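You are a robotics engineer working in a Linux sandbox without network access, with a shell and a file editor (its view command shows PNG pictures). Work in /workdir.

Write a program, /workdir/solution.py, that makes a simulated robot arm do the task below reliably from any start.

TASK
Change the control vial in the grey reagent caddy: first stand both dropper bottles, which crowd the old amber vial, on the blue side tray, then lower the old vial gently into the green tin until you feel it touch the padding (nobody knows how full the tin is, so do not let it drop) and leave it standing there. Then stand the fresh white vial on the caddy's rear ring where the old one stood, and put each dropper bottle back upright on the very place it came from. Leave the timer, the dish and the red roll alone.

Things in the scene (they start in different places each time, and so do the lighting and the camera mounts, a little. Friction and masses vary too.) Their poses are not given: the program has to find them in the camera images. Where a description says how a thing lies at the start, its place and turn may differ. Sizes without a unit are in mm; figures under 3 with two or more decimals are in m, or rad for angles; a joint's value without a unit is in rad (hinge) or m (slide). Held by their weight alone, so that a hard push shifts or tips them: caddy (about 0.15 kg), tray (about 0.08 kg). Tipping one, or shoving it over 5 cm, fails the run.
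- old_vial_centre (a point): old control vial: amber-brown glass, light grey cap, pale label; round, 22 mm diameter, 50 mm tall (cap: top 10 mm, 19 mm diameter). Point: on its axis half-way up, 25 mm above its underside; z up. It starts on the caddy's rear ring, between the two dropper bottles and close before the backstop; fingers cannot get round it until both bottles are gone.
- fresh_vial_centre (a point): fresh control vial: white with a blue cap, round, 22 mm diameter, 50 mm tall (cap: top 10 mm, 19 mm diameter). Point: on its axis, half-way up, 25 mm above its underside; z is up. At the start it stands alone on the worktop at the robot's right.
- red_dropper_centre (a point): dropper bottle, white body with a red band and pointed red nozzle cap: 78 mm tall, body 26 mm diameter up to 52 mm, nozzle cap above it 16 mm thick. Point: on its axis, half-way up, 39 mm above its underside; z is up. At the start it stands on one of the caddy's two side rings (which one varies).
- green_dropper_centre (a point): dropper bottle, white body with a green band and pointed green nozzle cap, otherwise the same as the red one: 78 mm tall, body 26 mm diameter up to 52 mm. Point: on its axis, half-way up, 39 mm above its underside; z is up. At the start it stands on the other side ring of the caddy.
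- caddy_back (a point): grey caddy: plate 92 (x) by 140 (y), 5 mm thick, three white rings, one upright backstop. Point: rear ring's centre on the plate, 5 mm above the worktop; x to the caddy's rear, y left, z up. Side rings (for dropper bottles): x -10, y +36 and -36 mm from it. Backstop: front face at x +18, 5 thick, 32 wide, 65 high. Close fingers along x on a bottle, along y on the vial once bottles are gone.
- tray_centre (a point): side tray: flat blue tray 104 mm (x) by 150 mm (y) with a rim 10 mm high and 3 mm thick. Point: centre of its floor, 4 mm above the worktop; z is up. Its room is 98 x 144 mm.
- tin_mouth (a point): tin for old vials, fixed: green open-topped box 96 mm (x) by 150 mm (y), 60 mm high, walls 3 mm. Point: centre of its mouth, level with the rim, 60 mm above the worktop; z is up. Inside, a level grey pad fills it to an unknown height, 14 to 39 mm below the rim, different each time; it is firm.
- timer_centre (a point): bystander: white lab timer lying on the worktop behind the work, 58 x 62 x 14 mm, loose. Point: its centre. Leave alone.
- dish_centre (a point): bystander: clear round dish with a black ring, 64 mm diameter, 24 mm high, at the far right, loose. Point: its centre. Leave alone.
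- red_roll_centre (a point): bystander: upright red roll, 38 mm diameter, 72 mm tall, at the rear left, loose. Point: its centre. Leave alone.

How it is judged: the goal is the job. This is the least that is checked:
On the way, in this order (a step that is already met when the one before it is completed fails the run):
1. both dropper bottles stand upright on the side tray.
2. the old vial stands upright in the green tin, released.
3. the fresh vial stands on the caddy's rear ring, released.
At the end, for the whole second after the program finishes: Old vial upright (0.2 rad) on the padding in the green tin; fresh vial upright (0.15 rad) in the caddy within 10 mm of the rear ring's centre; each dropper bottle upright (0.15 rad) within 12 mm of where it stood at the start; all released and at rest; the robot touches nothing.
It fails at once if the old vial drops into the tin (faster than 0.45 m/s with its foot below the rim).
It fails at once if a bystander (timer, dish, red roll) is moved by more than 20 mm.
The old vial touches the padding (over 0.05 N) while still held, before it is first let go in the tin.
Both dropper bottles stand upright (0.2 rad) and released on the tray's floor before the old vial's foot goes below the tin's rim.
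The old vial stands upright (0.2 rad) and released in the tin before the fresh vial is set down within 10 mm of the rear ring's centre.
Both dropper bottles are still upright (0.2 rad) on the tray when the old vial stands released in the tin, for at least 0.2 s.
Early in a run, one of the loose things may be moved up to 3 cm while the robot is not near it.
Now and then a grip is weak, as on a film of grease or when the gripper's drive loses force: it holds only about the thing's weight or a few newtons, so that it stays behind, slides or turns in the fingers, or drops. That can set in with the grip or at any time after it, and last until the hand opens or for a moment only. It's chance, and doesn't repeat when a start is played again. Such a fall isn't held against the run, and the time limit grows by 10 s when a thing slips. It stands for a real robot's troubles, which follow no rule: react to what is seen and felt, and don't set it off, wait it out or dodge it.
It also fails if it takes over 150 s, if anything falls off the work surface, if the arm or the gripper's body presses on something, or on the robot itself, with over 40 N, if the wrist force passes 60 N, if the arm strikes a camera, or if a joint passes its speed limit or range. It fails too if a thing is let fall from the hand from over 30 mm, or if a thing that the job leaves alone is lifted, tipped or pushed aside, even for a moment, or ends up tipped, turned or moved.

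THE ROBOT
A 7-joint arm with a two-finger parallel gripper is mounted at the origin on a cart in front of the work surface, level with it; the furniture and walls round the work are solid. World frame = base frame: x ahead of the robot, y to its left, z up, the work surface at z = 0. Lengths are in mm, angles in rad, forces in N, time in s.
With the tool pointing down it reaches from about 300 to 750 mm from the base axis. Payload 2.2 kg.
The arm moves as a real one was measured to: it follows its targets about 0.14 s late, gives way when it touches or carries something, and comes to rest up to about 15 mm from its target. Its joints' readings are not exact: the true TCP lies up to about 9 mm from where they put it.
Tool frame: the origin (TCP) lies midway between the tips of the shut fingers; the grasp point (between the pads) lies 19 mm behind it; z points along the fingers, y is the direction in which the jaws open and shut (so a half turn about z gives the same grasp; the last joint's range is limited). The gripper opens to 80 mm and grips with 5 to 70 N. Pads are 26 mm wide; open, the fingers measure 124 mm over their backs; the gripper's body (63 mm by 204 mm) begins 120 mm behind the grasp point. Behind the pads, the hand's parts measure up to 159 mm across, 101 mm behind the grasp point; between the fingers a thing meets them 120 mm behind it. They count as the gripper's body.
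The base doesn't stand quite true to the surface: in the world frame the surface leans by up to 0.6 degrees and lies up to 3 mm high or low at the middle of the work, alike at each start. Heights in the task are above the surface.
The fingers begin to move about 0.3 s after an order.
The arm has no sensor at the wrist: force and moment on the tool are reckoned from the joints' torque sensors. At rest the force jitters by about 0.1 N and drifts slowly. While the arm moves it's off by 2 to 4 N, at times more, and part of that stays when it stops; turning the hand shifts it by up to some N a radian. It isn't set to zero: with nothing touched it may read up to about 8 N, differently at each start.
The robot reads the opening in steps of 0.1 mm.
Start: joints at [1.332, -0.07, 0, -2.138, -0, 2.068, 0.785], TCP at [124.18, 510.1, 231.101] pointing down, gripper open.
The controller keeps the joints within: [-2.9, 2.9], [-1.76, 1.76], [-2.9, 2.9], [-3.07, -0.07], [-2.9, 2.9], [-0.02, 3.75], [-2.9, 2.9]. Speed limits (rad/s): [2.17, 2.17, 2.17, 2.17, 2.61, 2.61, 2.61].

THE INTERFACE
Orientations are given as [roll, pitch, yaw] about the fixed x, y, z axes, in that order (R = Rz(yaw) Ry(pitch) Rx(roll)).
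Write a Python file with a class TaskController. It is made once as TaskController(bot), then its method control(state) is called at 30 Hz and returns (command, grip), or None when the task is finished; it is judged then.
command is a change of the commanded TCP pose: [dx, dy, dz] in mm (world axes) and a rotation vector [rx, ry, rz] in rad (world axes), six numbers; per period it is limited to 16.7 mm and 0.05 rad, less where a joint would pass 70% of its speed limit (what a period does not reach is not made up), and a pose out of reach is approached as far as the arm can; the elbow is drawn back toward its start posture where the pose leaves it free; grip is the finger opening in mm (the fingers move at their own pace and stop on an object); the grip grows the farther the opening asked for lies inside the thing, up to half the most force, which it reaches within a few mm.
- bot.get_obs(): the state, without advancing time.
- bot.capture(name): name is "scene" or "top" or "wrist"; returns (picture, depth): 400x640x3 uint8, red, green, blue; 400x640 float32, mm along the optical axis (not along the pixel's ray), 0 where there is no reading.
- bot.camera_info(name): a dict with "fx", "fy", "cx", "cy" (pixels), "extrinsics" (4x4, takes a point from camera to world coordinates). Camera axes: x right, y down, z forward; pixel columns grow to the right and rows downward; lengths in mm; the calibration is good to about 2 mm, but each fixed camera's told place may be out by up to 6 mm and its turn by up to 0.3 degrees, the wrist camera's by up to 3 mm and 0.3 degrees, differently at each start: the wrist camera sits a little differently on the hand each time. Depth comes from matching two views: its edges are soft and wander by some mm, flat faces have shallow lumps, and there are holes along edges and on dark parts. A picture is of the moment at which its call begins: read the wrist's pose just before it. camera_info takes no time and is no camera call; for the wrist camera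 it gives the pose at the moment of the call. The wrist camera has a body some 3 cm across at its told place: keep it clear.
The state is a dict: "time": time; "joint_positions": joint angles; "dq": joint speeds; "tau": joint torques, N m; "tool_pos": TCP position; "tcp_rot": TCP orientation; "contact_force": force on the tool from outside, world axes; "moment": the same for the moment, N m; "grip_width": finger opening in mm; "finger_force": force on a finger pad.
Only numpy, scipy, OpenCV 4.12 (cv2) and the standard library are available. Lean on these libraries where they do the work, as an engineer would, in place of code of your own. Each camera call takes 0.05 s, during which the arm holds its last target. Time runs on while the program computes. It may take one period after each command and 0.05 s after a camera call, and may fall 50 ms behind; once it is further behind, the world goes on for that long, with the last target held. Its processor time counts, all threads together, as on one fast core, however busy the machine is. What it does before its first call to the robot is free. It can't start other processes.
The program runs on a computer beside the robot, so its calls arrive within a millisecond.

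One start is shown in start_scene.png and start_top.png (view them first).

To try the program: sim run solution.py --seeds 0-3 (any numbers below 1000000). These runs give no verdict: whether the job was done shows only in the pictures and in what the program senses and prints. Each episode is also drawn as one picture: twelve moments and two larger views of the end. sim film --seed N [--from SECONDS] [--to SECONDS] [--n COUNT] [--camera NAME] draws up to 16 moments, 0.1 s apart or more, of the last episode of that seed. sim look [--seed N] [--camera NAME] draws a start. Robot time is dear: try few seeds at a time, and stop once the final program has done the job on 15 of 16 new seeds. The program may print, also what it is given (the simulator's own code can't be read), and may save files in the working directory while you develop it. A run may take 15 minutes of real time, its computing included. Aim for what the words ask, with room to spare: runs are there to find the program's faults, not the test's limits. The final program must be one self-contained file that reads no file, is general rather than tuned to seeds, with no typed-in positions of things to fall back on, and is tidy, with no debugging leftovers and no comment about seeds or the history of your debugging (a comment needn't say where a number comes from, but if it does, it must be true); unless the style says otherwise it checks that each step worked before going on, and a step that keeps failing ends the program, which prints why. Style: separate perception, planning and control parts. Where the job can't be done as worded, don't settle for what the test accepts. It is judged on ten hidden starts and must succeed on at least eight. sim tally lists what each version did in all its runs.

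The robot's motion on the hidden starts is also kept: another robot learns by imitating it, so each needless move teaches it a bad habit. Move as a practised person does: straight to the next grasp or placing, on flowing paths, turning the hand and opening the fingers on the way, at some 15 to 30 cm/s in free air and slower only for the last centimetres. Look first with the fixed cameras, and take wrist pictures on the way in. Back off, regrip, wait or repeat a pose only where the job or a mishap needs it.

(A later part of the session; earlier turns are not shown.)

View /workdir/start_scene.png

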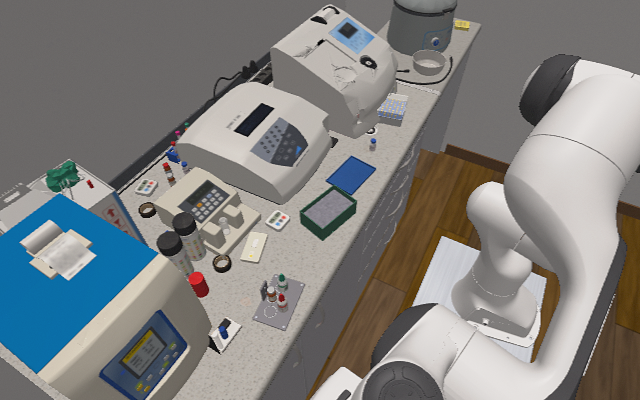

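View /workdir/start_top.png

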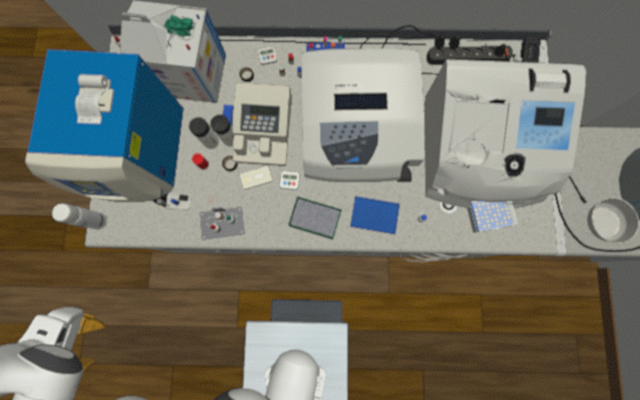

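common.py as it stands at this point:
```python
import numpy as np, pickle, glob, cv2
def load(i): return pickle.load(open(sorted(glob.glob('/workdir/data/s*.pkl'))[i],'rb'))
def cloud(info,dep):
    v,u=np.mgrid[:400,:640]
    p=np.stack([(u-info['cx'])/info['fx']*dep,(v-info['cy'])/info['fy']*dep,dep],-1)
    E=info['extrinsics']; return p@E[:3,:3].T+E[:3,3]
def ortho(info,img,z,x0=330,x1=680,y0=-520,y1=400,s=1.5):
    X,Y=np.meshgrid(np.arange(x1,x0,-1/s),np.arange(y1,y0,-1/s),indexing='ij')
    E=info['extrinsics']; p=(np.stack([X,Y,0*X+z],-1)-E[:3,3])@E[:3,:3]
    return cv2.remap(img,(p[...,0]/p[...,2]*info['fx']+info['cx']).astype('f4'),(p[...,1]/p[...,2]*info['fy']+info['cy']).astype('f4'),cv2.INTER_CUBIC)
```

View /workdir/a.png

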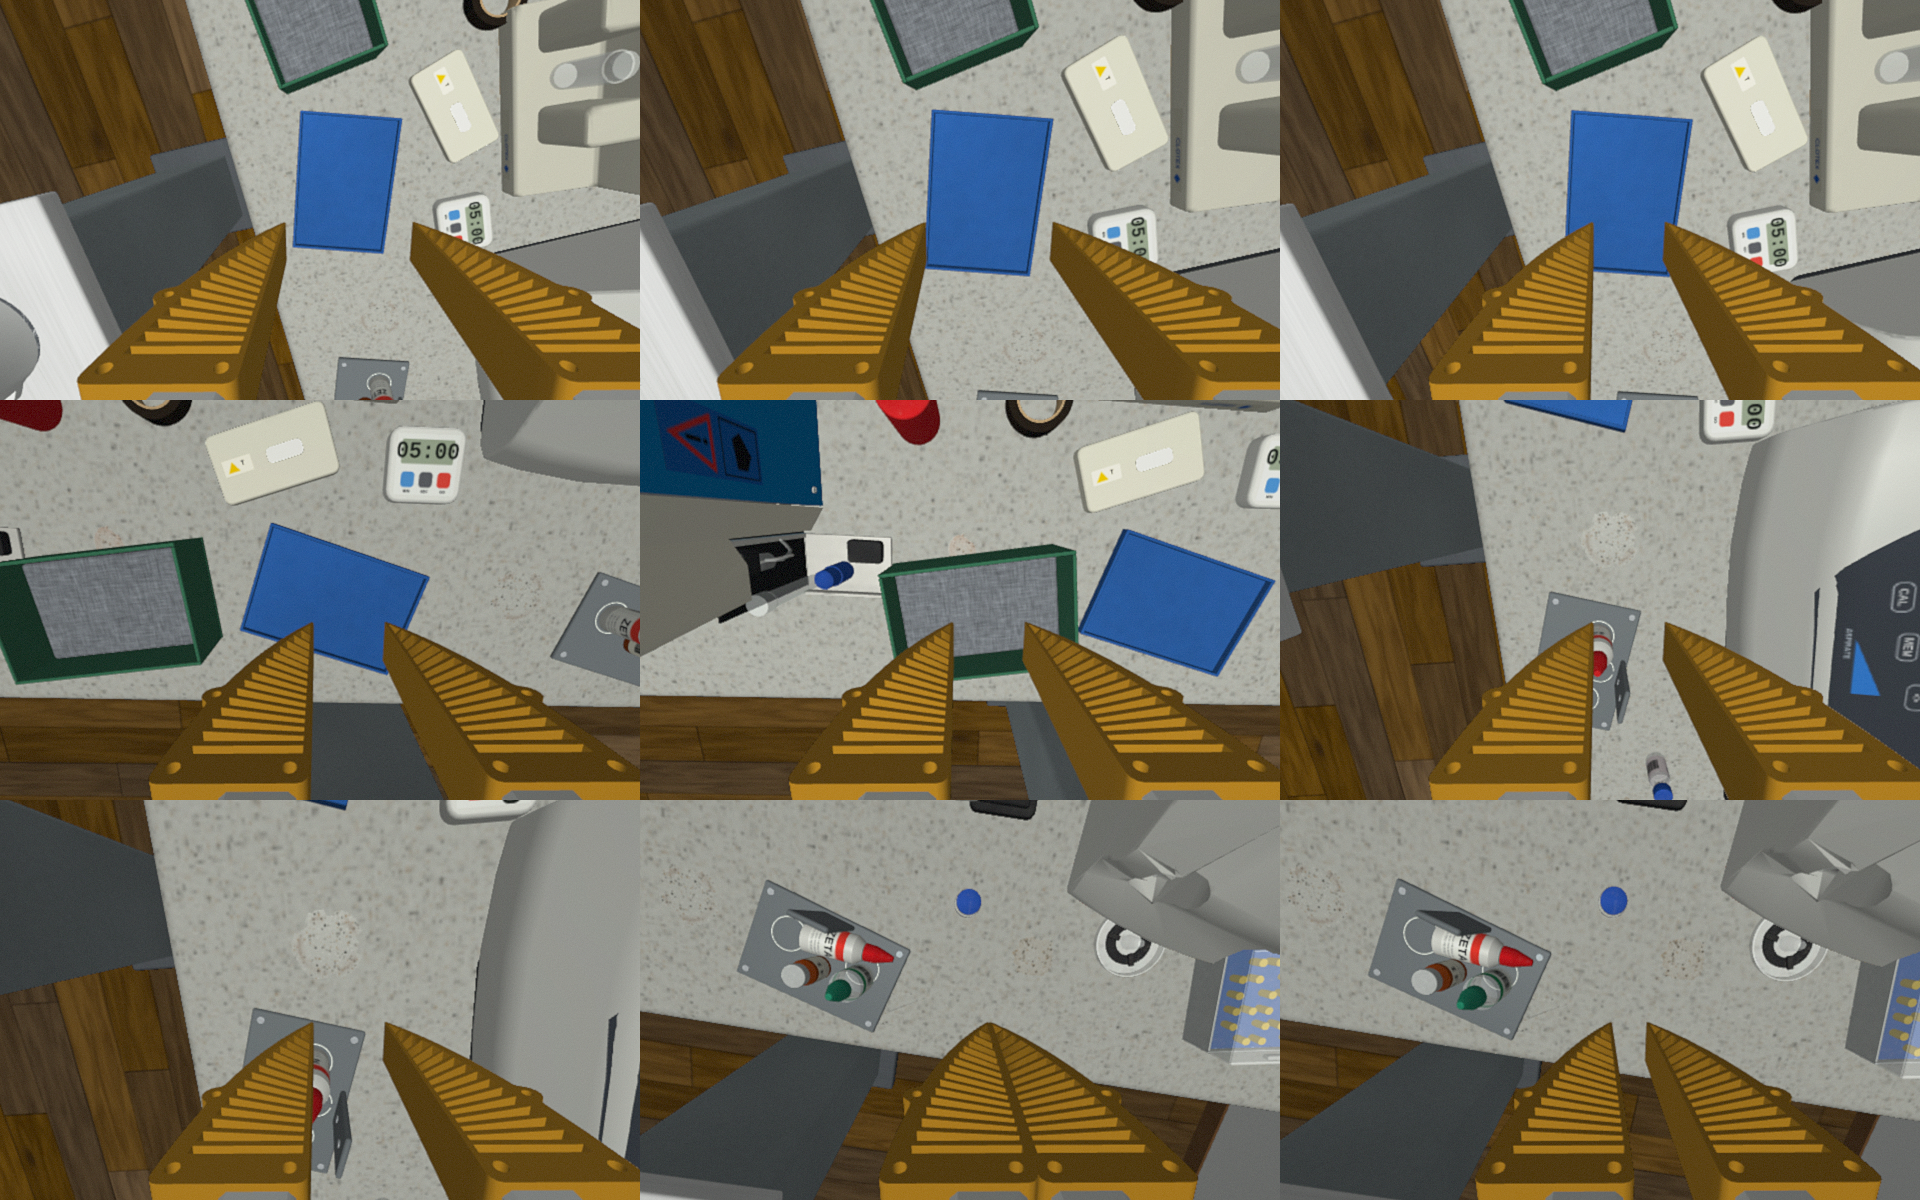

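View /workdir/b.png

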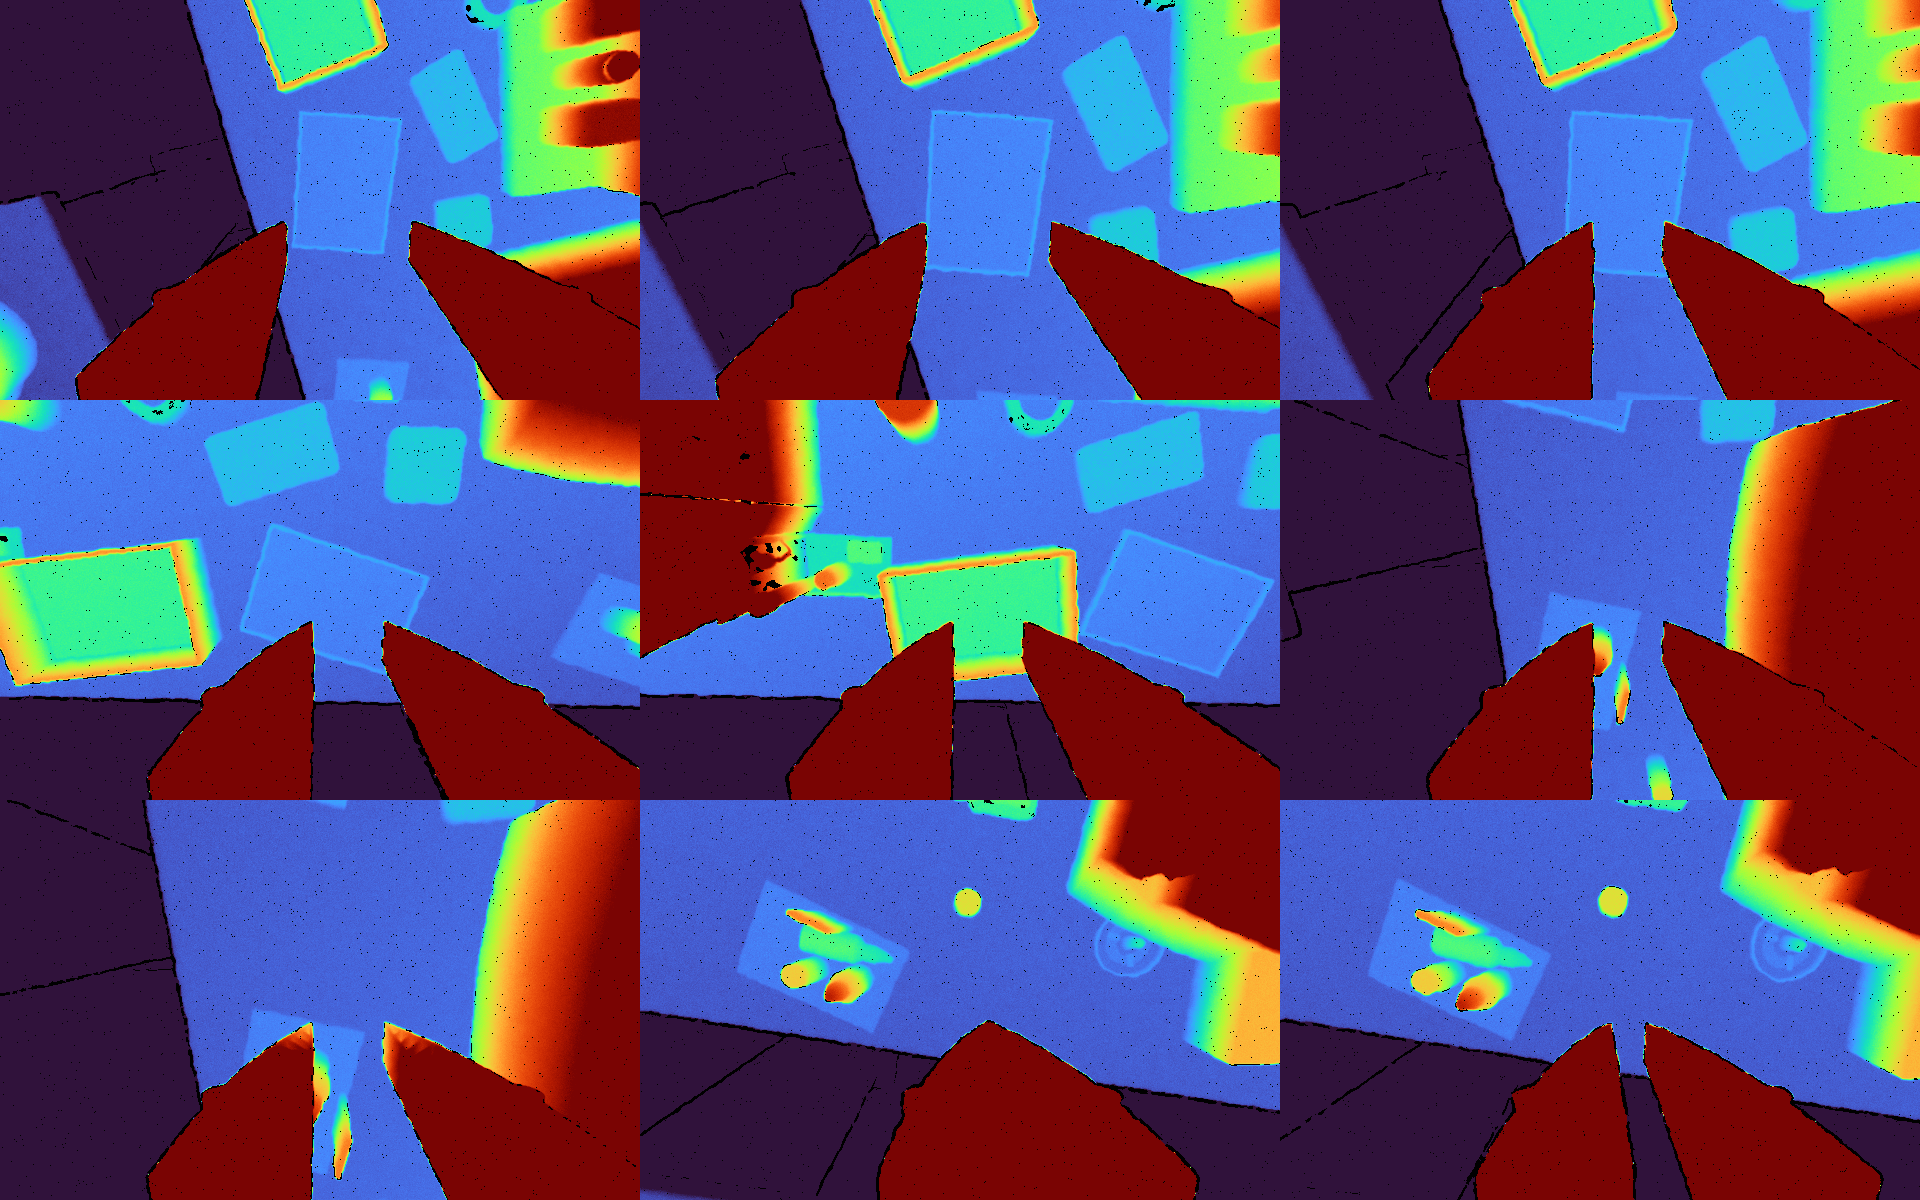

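```bash
cd /workdir; cat > fit1.py <<'E'
from common import *
from scipy.spatial.transform import Rotation as R
from scipy.optimize import least_squares
np.set_printoptions(precision=2,suppress=True,linewidth=250)
log,pics=pickle.load(open('data/ex1.pkl','rb'))
st,info,img,dep=pics[0]
Rm=R.from_euler('xyz',st['tcp_rot']).as_matrix()
hsv=cv2.cvtColor(img,cv2.COLOR_RGB2HSV)
P=(cloud(info,dep)-st['tool_pos'])@Rm
m=(dep>0)&(dep<230)
m=cv2.erode(m.astype('u1'),np.ones((2,2)))>0
for z in range(4,-120,-6):
    s=m&(abs(P[...,2]-z)<3)
    o=[]
    for sg in (-1,1):
        q=P[s&(P[...,1]*sg>0)]
        if len(q): o+=[np.percentile(q[:,1],[1,99]),np.percentile(q[:,0],[1,90])]
    print(z,*o)
# fingertip pixels across starts
for i in range(19):
    d=load(i); img=d['wrist'][1]; dep=d['wrist'][2]
    m=(dep>0)&(dep<215)
    print(i,[ (np.nonzero(m[:,a:b].any(1))[0].min(), np.nonzero(m[:,a:b].any(0))[0][k]+a) for a,b,k in ((200,350,-1),(350,500,0))], d['st']['grip_width'])
o=[cv2.resize(load(i)['wrist'][1][205:285,250:450],None,fx=4,fy=4,interpolation=0) for i in range(6)]
cv2.imwrite('a.png',np.vstack([np.hstack(o[i:i+2]) for i in (0,2,4)])[...,::-1])
t=np.array([l[0]['time'] for l in log]);x=np.array([l[0]['tool_pos'] for l in log]);c=np.array([l[1] for l in log])
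def sim(p,ax,t0,t1):
    d,w,z,f=p; k=(t>=t0)&(t<=t1); tt=np.arange(t0,t1,.004); cc=c[np.clip(np.searchsorted(t,tt-d)-1,0,None),ax]; cc=np.interp(tt-d-.0167,t,c[:,ax])
    X=x[k][0,ax];v=0;o=[]
    for u in cc:
        v+=.004*(w*w*(u-X-f*np.tanh(v/5))-2*z*w*v);X+=.004*v;o.append(X)
    return np.interp(t[k],tt,o)-x[k,ax]
for ax,t0,t1 in ((2,3.4,5),(1,10.7,12.6),(1,0,3.3),(0,0,3.3)):
    r=least_squares(sim,[.03,12,.7,1],args=(ax,t0,t1),bounds=([0,1,0,0],[.2,40,3,10]));print(ax,r.x,np.std(r.fun))
E
python3 fit1.py
```

View /workdir/a.png

```text
4 [-56.06 -40.63] [-89.35  -4.02]
-2 [-55.19 -40.23] [-85.01  -9.29] [40.64 42.48] [-15.29  11.18]
-8 [-44.62 -39.32] [-13.8   10.75] [39.9  45.65] [-15.67  10.86]
-14 [-49.6 -39. ] [-46.27  11.  ] [39.87 48.82] [-13.66  10.87]
-20 [-49.79 -38.93] [-14.09  11.23] [39.92 51.44] [-13.54  10.92]
-26 [-52.67 -39.  ] [-29.94  11.12] [39.86 56.53] [-12.36  10.85]
-32 [-55.42 -38.99] [-13.94  11.04] [39.98 56.94] [-12.55  10.98]
-38 [-57.17 -38.99] [-24.56  11.24] [39.97 61.14] [-13.54  11.15]
-44 [-61.1  -38.99] [-17.7   11.23] [40.03 61.99] [-13.01  11.33]
-50 [-61.71 -38.96] [-12.68  11.29] [39.92 66.17] [-12.41  11.43]
-56 [-64.8  -38.92] [-18.21  11.33] [40.16 67.82] [-12.24  11.37]
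-62 [-67.67 -38.88] [-11.38  11.46] [40.17 71.26] [-12.54  11.6 ]
-68 [-68.52 -38.87] [-21.16  11.5 ] [40.14 71.02] [-12.51  11.63]
-74 [-70.42 -38.77] [-15.96  11.45] [40.14 72.28] [-12.41  11.67]
-80 [-74.7  -38.64] [-11.62  11.58] [40.15 77.4 ] [-13.48  11.74]
-86 [-77.48 -38.68] [-11.31  11.8 ] [40.3  79.04] [-13.3   11.74]
-92 [-75.08 -38.71] [-11.77  11.71] [40.25 76.56] [-12.61  11.84]
-98 [-75.24 -38.71] [-12.36  11.78] [40.2  77.46] [-12.61  11.82]
-104 [-75.92 -38.71] [-10.32  11.76] [40.2  77.29] [-12.35  11.82]
-110 [-76.59 -38.65] [-7.09 11.82] [40.15 73.95] [-9.39 11.8 ]
-116 [-77.44 -38.62] [-0.98 11.99] [40.11 67.54] [-3.22 12.12]
0 [(np.int64(225), np.int64(284)), (np.int64(224), np.int64(410))] 80.497
1 [(np.int64(225), np.int64(285)), (np.int64(223), np.int64(411))] 80.497
2 [(np.int64(221), np.int64(283)), (np.int64(222), np.int64(410))] 80.497
3 [(np.int64(223), np.int64(280)), (np.int64(223), np.int64(406))] 80.497
4 [(np.int64(217), np.int64(285)), (np.int64(218), np.int64(409))] 80.497
5 [(np.int64(222), np.int64(284)), (np.int64(222), np.int64(412))] 80.497
6 [(np.int64(219), np.int64(284)), (np.int64(218), np.int64(408))] 80.497
7 [(np.int64(219), np.int64(284)), (np.int64(218), np.int64(408))] 80.497
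8 [(np.int64(222), np.int64(284)), (np.int64(222), np.int64(412))] 80.497
9 [(np.int64(217), np.int64(285)), (np.int64(218), np.int64(409))] 80.497
10 [(np.int64(222), np.int64(282)), (np.int64(221), np.int64(409))] 80.497
11 [(np.int64(221), np.int64(285)), (np.int64(221), np.int64(412))] 80.497
12 [(np.int64(222), np.int64(282)), (np.int64(222), np.int64(408))] 80.497
13 [(np.int64(223), np.int64(280)), (np.int64(222), np.int64(406))] 80.497
14 [(np.int64(225), np.int64(285)), (np.int64(224), np.int64(410))] 80.497
15 [(np.int64(220), np.int64(283)), (np.int64(220), np.int64(410))] 80.497
16 [(np.int64(221), np.int64(286)), (np.int64(221), np.int64(412))] 80.497
17 [(np.int64(223), np.int64(284)), (np.int64(223), np.int64(410))] 80.497
18 [(np.int64(222), np.int64(279)), (np.int64(221), np.int64(406))] 80.497
2 [0.   7.11 0.45 3.86] 0.22653080938565417
1 [0.   7.92 0.54 6.64] 0.5580094990203145
1 [0.   5.94 0.44 3.71] 0.5006002527730063
0 [ 0.01 27.58  1.42  8.55] 2.847666232286797
```

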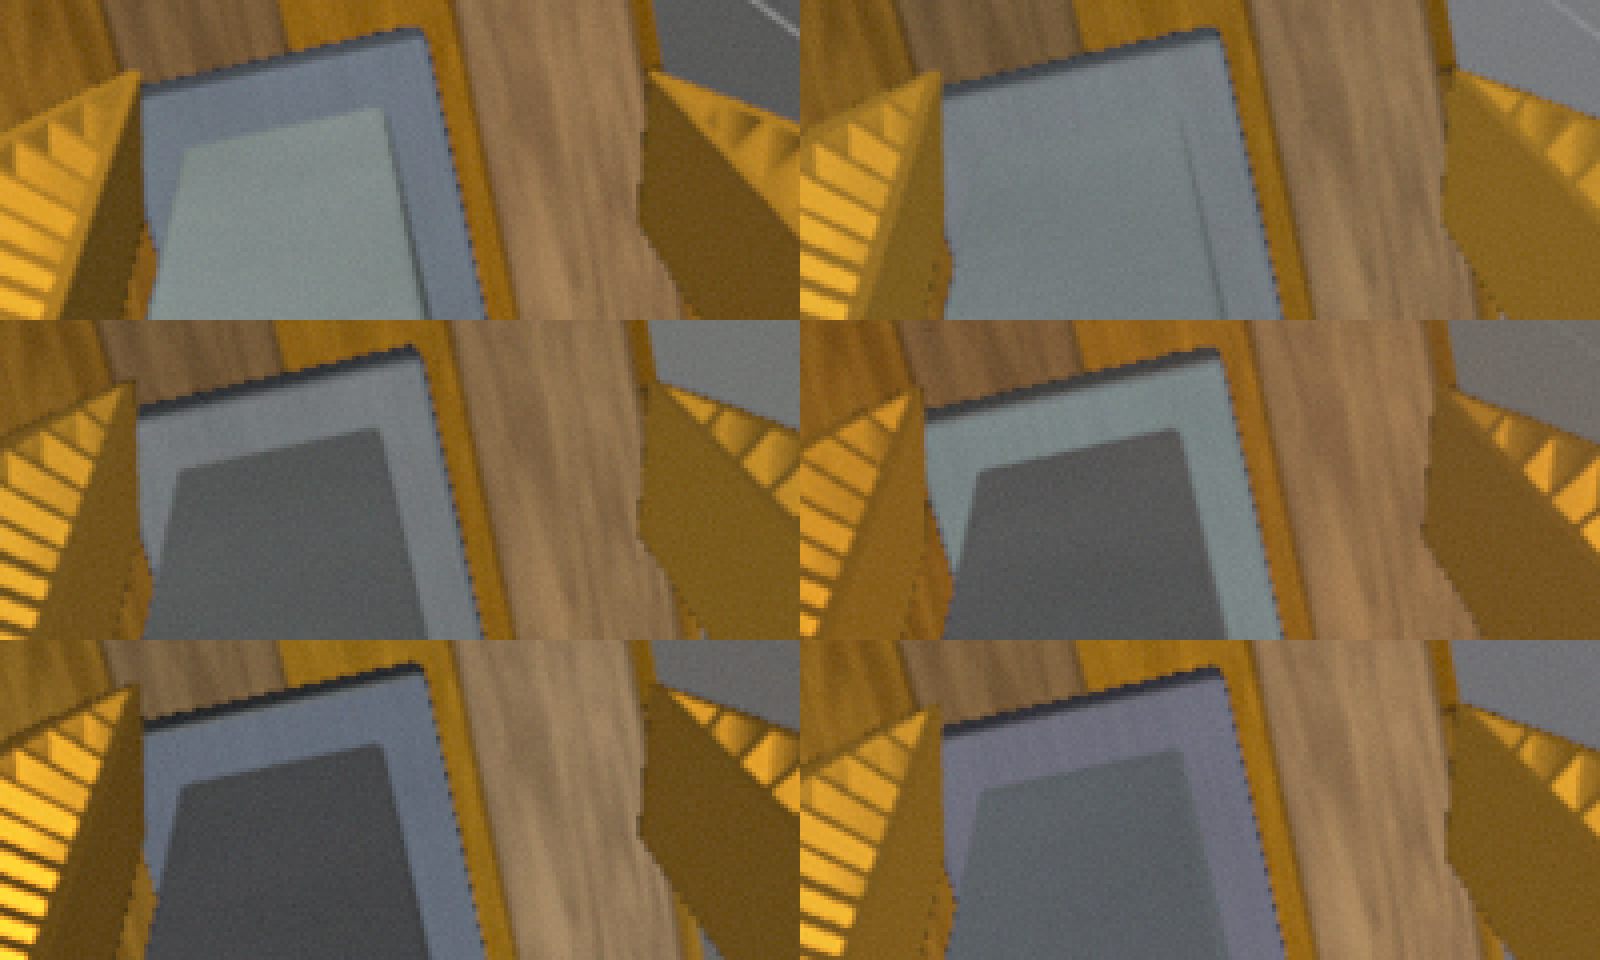

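```bash
cd /workdir; cat > v.py <<'E'
from common import *
log,pics=pickle.load(open('data/ex1.pkl','rb'))
st,info,img,dep=pics[9]
P=cloud(info,dep)
a=ortho(info,img,20,430,570,-290,-130,s=6)
b=ortho(info,img,7,430,570,-290,-130,s=6)
c=cv2.resize(pics[6][2][180:400,240:440],None,fx=4,fy=4)[:840]; c=cv2.copyMakeBorder(c,0,0,0,160,0)
h=cv2.applyColorMap(np.clip((P[...,2])*3,0,255).astype('u1'),cv2.COLORMAP_TURBO)[...,::-1].copy()
cv2.imwrite('a.png',np.vstack([np.hstack([a,b]),np.hstack([c,ortho(info,h,7,430,570,-290,-130,s=6)])])[...,::-1])
E
python3 v.py
```

View /workdir/a.png

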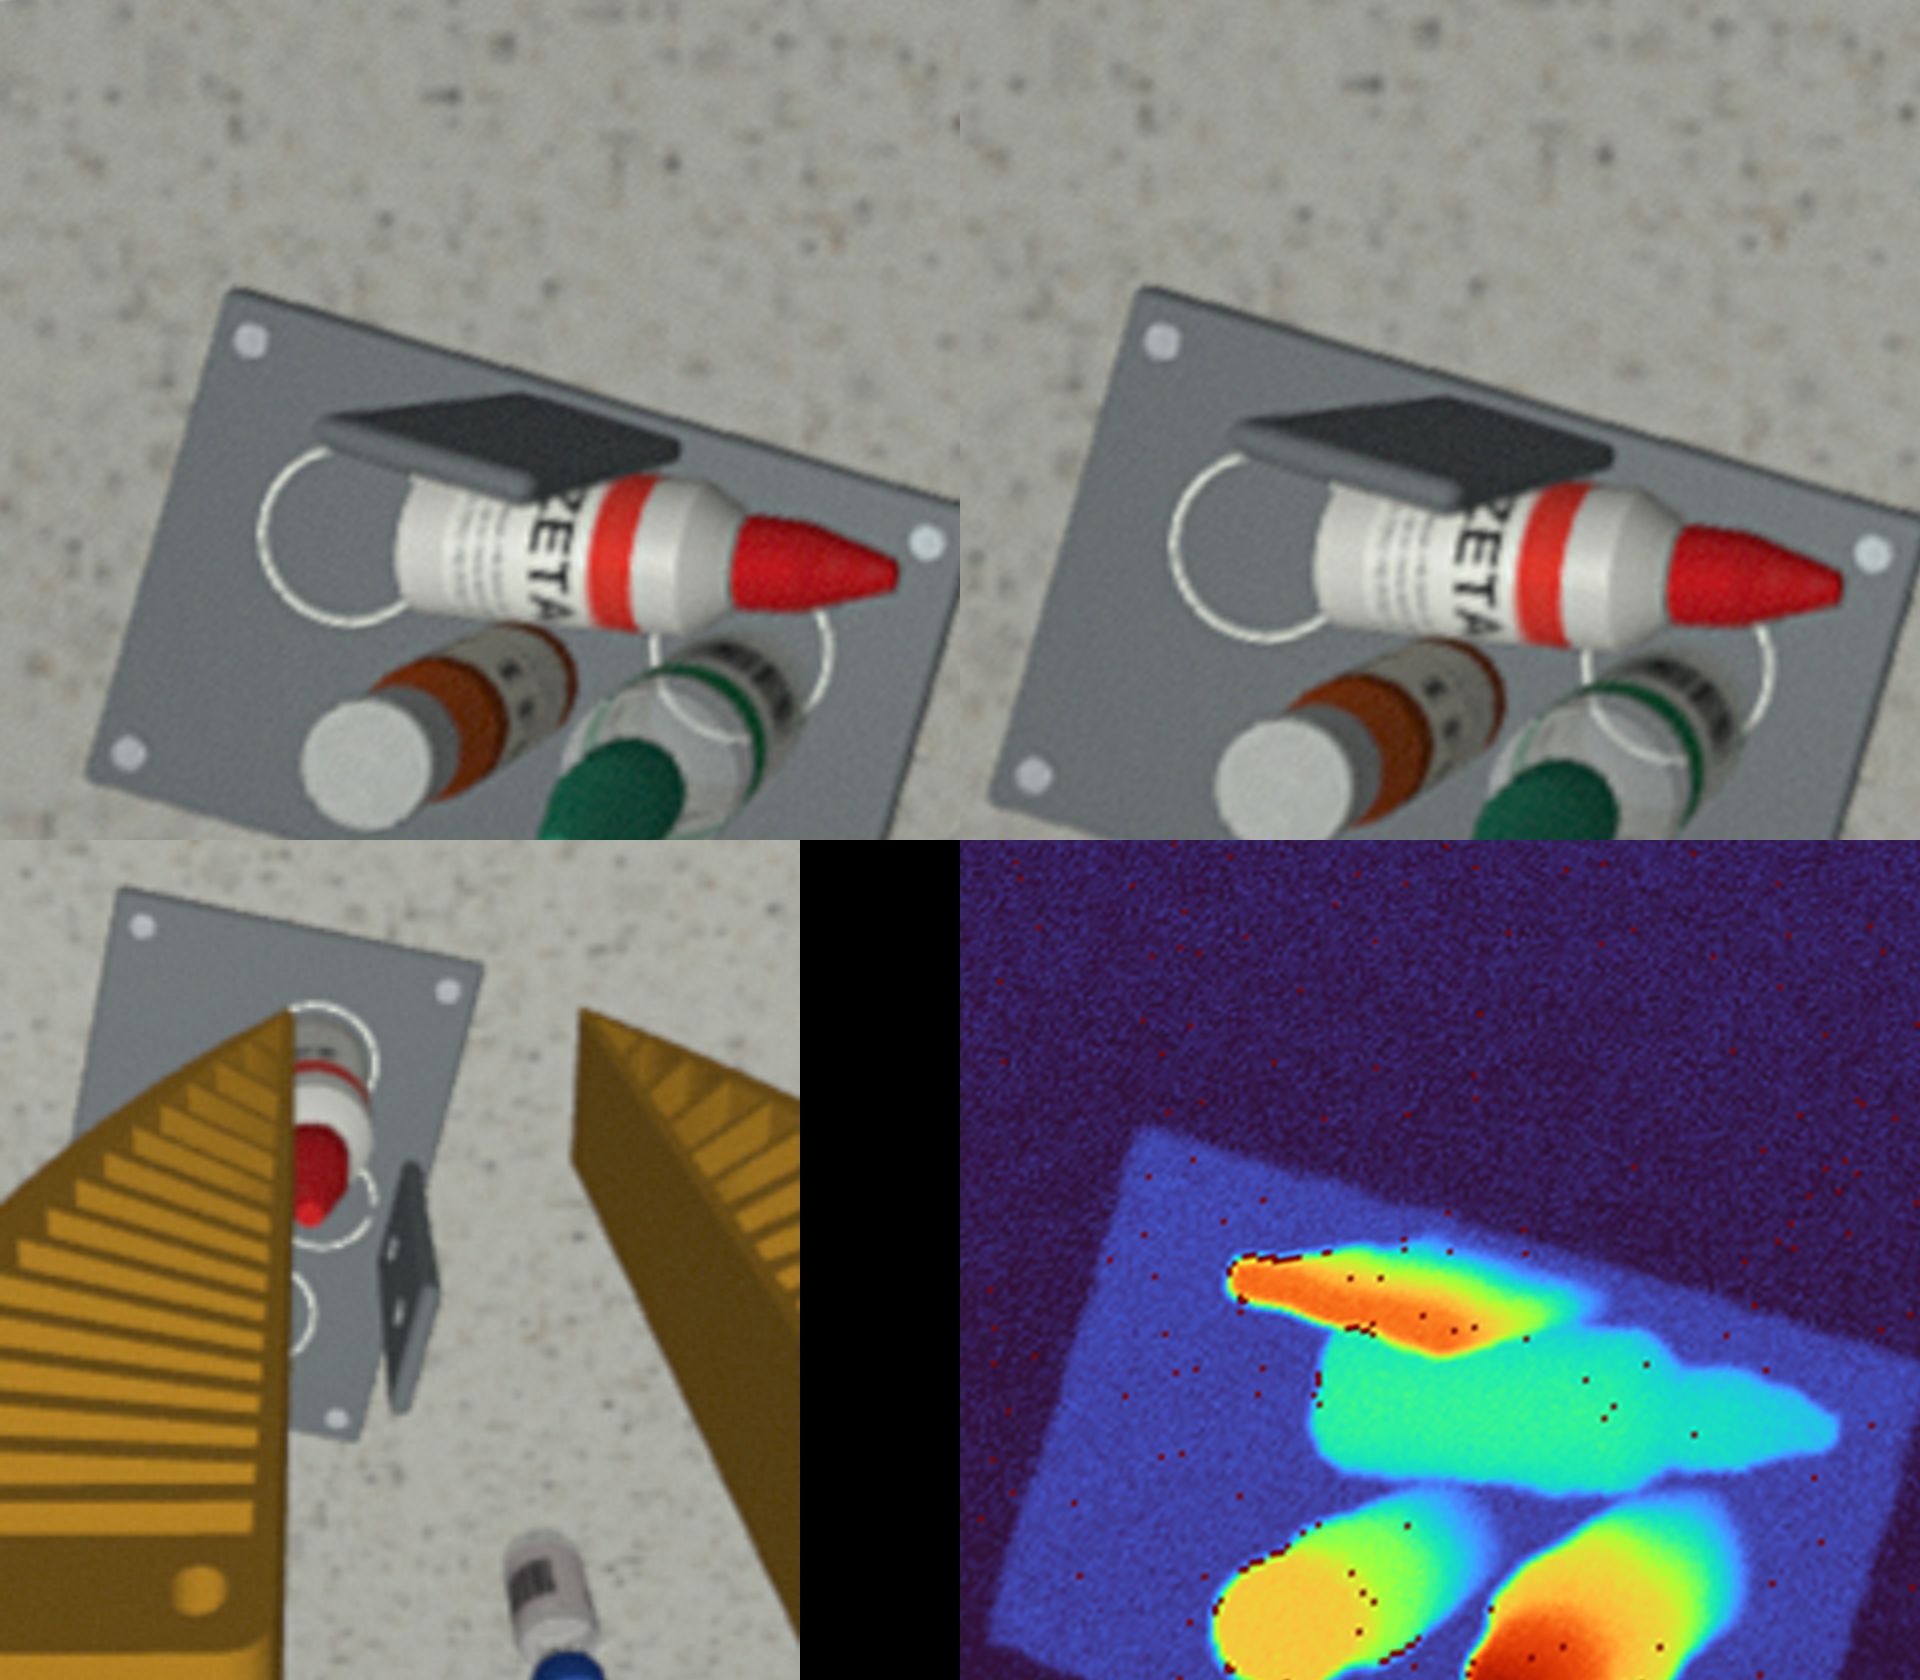

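```bash
cd /workdir; cat > v.py <<'E'
from common import *
from scipy.spatial.transform import Rotation as R
np.set_printoptions(precision=2,suppress=True,linewidth=250)
log,pics=pickle.load(open('data/ex1.pkl','rb'))
DH=[(0,333,0),(0,0,-1),(0,316,1),(82.5,0,1),(-82.5,384,-1),(0,0,1),(88,0,1)]
for st,*_ in log[::150]:
    T=np.eye(4)
    for (a,d,al),q in zip(DH,st['joint_positions']):
        A=np.eye(4);A[:3,:3]=R.from_euler('XZ',[al*np.pi/2,q]).as_matrix();A[:3,3]=[a,-d*np.sin(al*np.pi/2),d*np.cos(al*np.pi/2)];T=T@A
    print(T[:3,:3].T@(st['tool_pos']-T[:3,3]),R.from_matrix(T[:3,:3].T@R.from_euler('xyz',st['tcp_rot']).as_matrix()).as_rotvec(),st['joint_positions'])
st,info,img,dep=pics[9]
hsv=cv2.cvtColor(img,cv2.COLOR_RGB2HSV);P=cloud(info,dep)
for n,(u,v) in dict(red=(236,157),band=(208,148),amber=(165,172),green=(192,198),blue=(333,101),finger=(300,300),cap=(145,178),plate=(110,160),table=(400,120)).items(): print(n,hsv[v,u],P[v,u])
print(P[150,465:545,2].round())
print('tray',cv2.cvtColor(pics[4][2],cv2.COLOR_RGB2HSV)[180,330],'tin',cv2.cvtColor(pics[4][2],cv2.COLOR_RGB2HSV)[[170,270],[200,100]])
for i in range(19):
    info,img,dep=load(i)['top'];hsv=cv2.cvtColor(img,cv2.COLOR_RGB2HSV);P=cloud(info,dep);H,S,V=[hsv[...,k].astype(int) for k in range(3)]
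    roi=(P[...,0]>380)&(P[...,0]<600)&(P[...,1]<400)&(P[...,1]>-520)&(dep>0)
    print(i,end=' ')
    for n,m in dict(r=((H<6)|(H>170))&(S>120),g=(H>55)&(H<95)&(S>80),b=(H>100)&(H<125)&(S>120)).items():
        k,l=cv2.connectedComponents((m&roi).astype('u1'))
        for j in range(1,k):
            q=l==j
            if q.sum()>5: print(n,q.sum(),np.median(P[q],0).astype(int),int(np.median(H[q])),end='; ')
    print()
E
python3 v.py
```

```text
[ -0.   -0.  312.3] [ 0.   -0.   -0.79] [ 1.33 -0.07 -0.   -2.14  0.    2.07  0.79]
[  0.   -0.  312.3] [ 0.    0.   -0.79] [ 0.41  0.04 -0.22 -2.38 -0.01  2.41 -0.37]
[ -0.   -0.  312.3] [ 0.   -0.   -0.79] [ 0.26  0.05 -0.08 -2.37 -0.01  2.41  0.94]
[  0.   -0.  312.3] [ 0.    0.   -0.79] [-0.08  0.09 -0.2  -2.29  0.01  2.38 -0.99]
[  0.   -0.  312.3] [ 0.    0.   -0.79] [-0.22  0.22 -0.05 -2.29  0.01  2.5  -0.99]
red [  0 222 163] [ 477.18 -266.87   24.54]
band [ 38  10 198] [ 481.55 -246.2    31.22]
amber [ 10 217  93] [ 459.02 -218.04   40.22]
green [ 79 166  69] [ 453.05 -253.48   75.25]
blue [110 187 161] [ 531.03 -335.85   50.06]
finger [ 20 208 142] [ 452.93 -333.05  174.13]
cap [ 45   6 174] [ 455.66 -210.71   54.51]
plate [ 97  20 113] [ 453.03 -153.11    5.46]
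table [ 36  16 160] [ 528.47 -396.43    0.88]
[  2.   1.   0.   2.   4.   4.   6.   9.   9.   6.   4.   4.   4.   3.   3.   3.   3.   5.   6.   6.   5.   7.   6.   5.   5.   6.   5.   6.   5.   4.   4.   3.   3.   3.   4.   3.   4.   5.   6.   6.   6.   8.   8.   9.  10.  11.  12.  13.  15.
  17.  20.  21.  23.  24.  24.  25. 274.  18.  11.   7.   5.   5.   6.   7.   5.   4.   4.   4.   3.   4.   4.   2.   4.   4.   5.   5.   7.   6.   8.   7.]
tray [108 184 151] tin [[ 76 138  48]
 [ 79 136  45]]
0 r 59 [593 360  71] 2; r 6 [471 136  75] 0; g 7 [511 348  46] 72; g 44 [466 205  36] 73; b 1226 [ 512 -162    6] 108; b 12 [ 453 -435   47] 111; 
1 r 9 [ 481 -172   72] 1; g 10 [546 220  43] 72; g 6 [541 279  35] 71; g 6 [537 309  37] 71; g 37 [489 209  29] 72; g 53 [488 354  43] 72; g 8 [ 452 -240   74] 77; g 9 [449 270  36] 72; g 6 [442 316  44] 71; b 1306 [483  82   8] 107; b 13 [ 535 -327   51] 111; b 9 [523 395  64] 111; 
2 r 9 [469 214  72] 0; g 8 [493 279  66] 78; g 9 [ 458 -172   43] 74; b 8 [520 395  48] 111; b 1280 [472  40   5] 108; b 14 [ 427 -464   46] 112; 
3 r 8 [599 305  42] 2; r 8 [430 329  66] 2; g 20 [ 520 -298   34] 69; g 6 [ 468 -155   28] 69; g 10 [460 260  65] 74; g 8 [ 463 -222   32] 68; b 1309 [446  17   0] 106; b 13 [ 461 -428   32] 110; 
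4 r 6 [428 -94  56] 1; g 7 [457 -36  60] 75; b 12 [ 537 -250   33] 112; b 1280 [466 292  -5] 108; 
5 r 6 [599 324  50] 178; b 1056 [519 304   8] 109; b 9 [ 520 -368   51] 113; 
6 r 7 [444 -27  61] 2; g 31 [496 301  38] 73; g 14 [490 152  38] 74; g 8 [478  39  62] 76; g 28 [442 160  37] 73; g 6 [454 309  39] 72; b 1324 [ 468 -184   -2] 107; b 18 [ 463 -343   38] 112; 
7 r 7 [444 -27  61] 2; g 31 [496 301  38] 73; g 14 [490 152  38] 74; g 8 [478  39  62] 76; g 28 [442 160  37] 73; g 6 [454 309  39] 72; b 1324 [ 468 -184   -2] 107; b 18 [ 463 -343   38] 112; 
8 r 6 [599 324  50] 178; b 1056 [519 304   8] 109; b 9 [ 520 -368   51] 113; 
9 r 6 [428 -94  56] 1; g 7 [457 -36  60] 75; b 12 [ 537 -250   33] 112; b 1280 [466 292  -5] 108; 
10 r 7 [ 523 -255   68] 0; g 35 [476 205  40] 77; g 8 [ 497 -326   68] 77; g 7 [481 356  47] 74; g 8 [432 241  28] 76; g 6 [420 343  44] 76; b 8 [516 398  52] 112; b 1333 [459 -44   2] 108; b 14 [ 412 -335   44] 112; 
11 r 6 [ 488 -224   72] 0; g 44 [507 329  45] 76; g 55 [479 187  36] 77; g 6 [ 494 -147   73] 78; b 1253 [491  67   6] 108; b 13 [ 446 -397   45] 112; 
12 r 9 [468  94  72] 1; g 7 [456 164  75] 75; b 1130 [527 303  11] 108; b 11 [518 393  63] 111; b 14 [ 436 -409   48] 112; 
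13 r 8 [ 474 -292   55] 1; b 1238 [455 -40  -7] 107; b 12 [ 410 -451   30] 111; 
14 r 140 [575 272  59] 1; r 9 [452 -88  61] 1; g 7 [470 -16  63] 78; b 1324 [461 181  -2] 107; b 16 [ 497 -493   36] 112; 
15 r 14 [599 338  43] 2; r 7 [497 -92  71] 1; g 7 [ 485 -162   70] 80; b 1249 [477 264   6] 107; b 14 [ 396 -408   40] 112; 
16 r 6 [484 261  68] 1; g 8 [484 177  70] 78; b 11 [ 564 -339   48] 113; b 1274 [481   0   4] 109; 
17 r 66 [594 330  54] 0; r 11 [481 218  67] 1; g 9 [457 277  69] 77; g 6 [ 453 -346   37] 71; b 1309 [461 -73   3] 106; b 13 [ 500 -384   44] 112; 
18 b 1255 [486  48   4] 109; b 13 [ 418 -376   43] 113;
```

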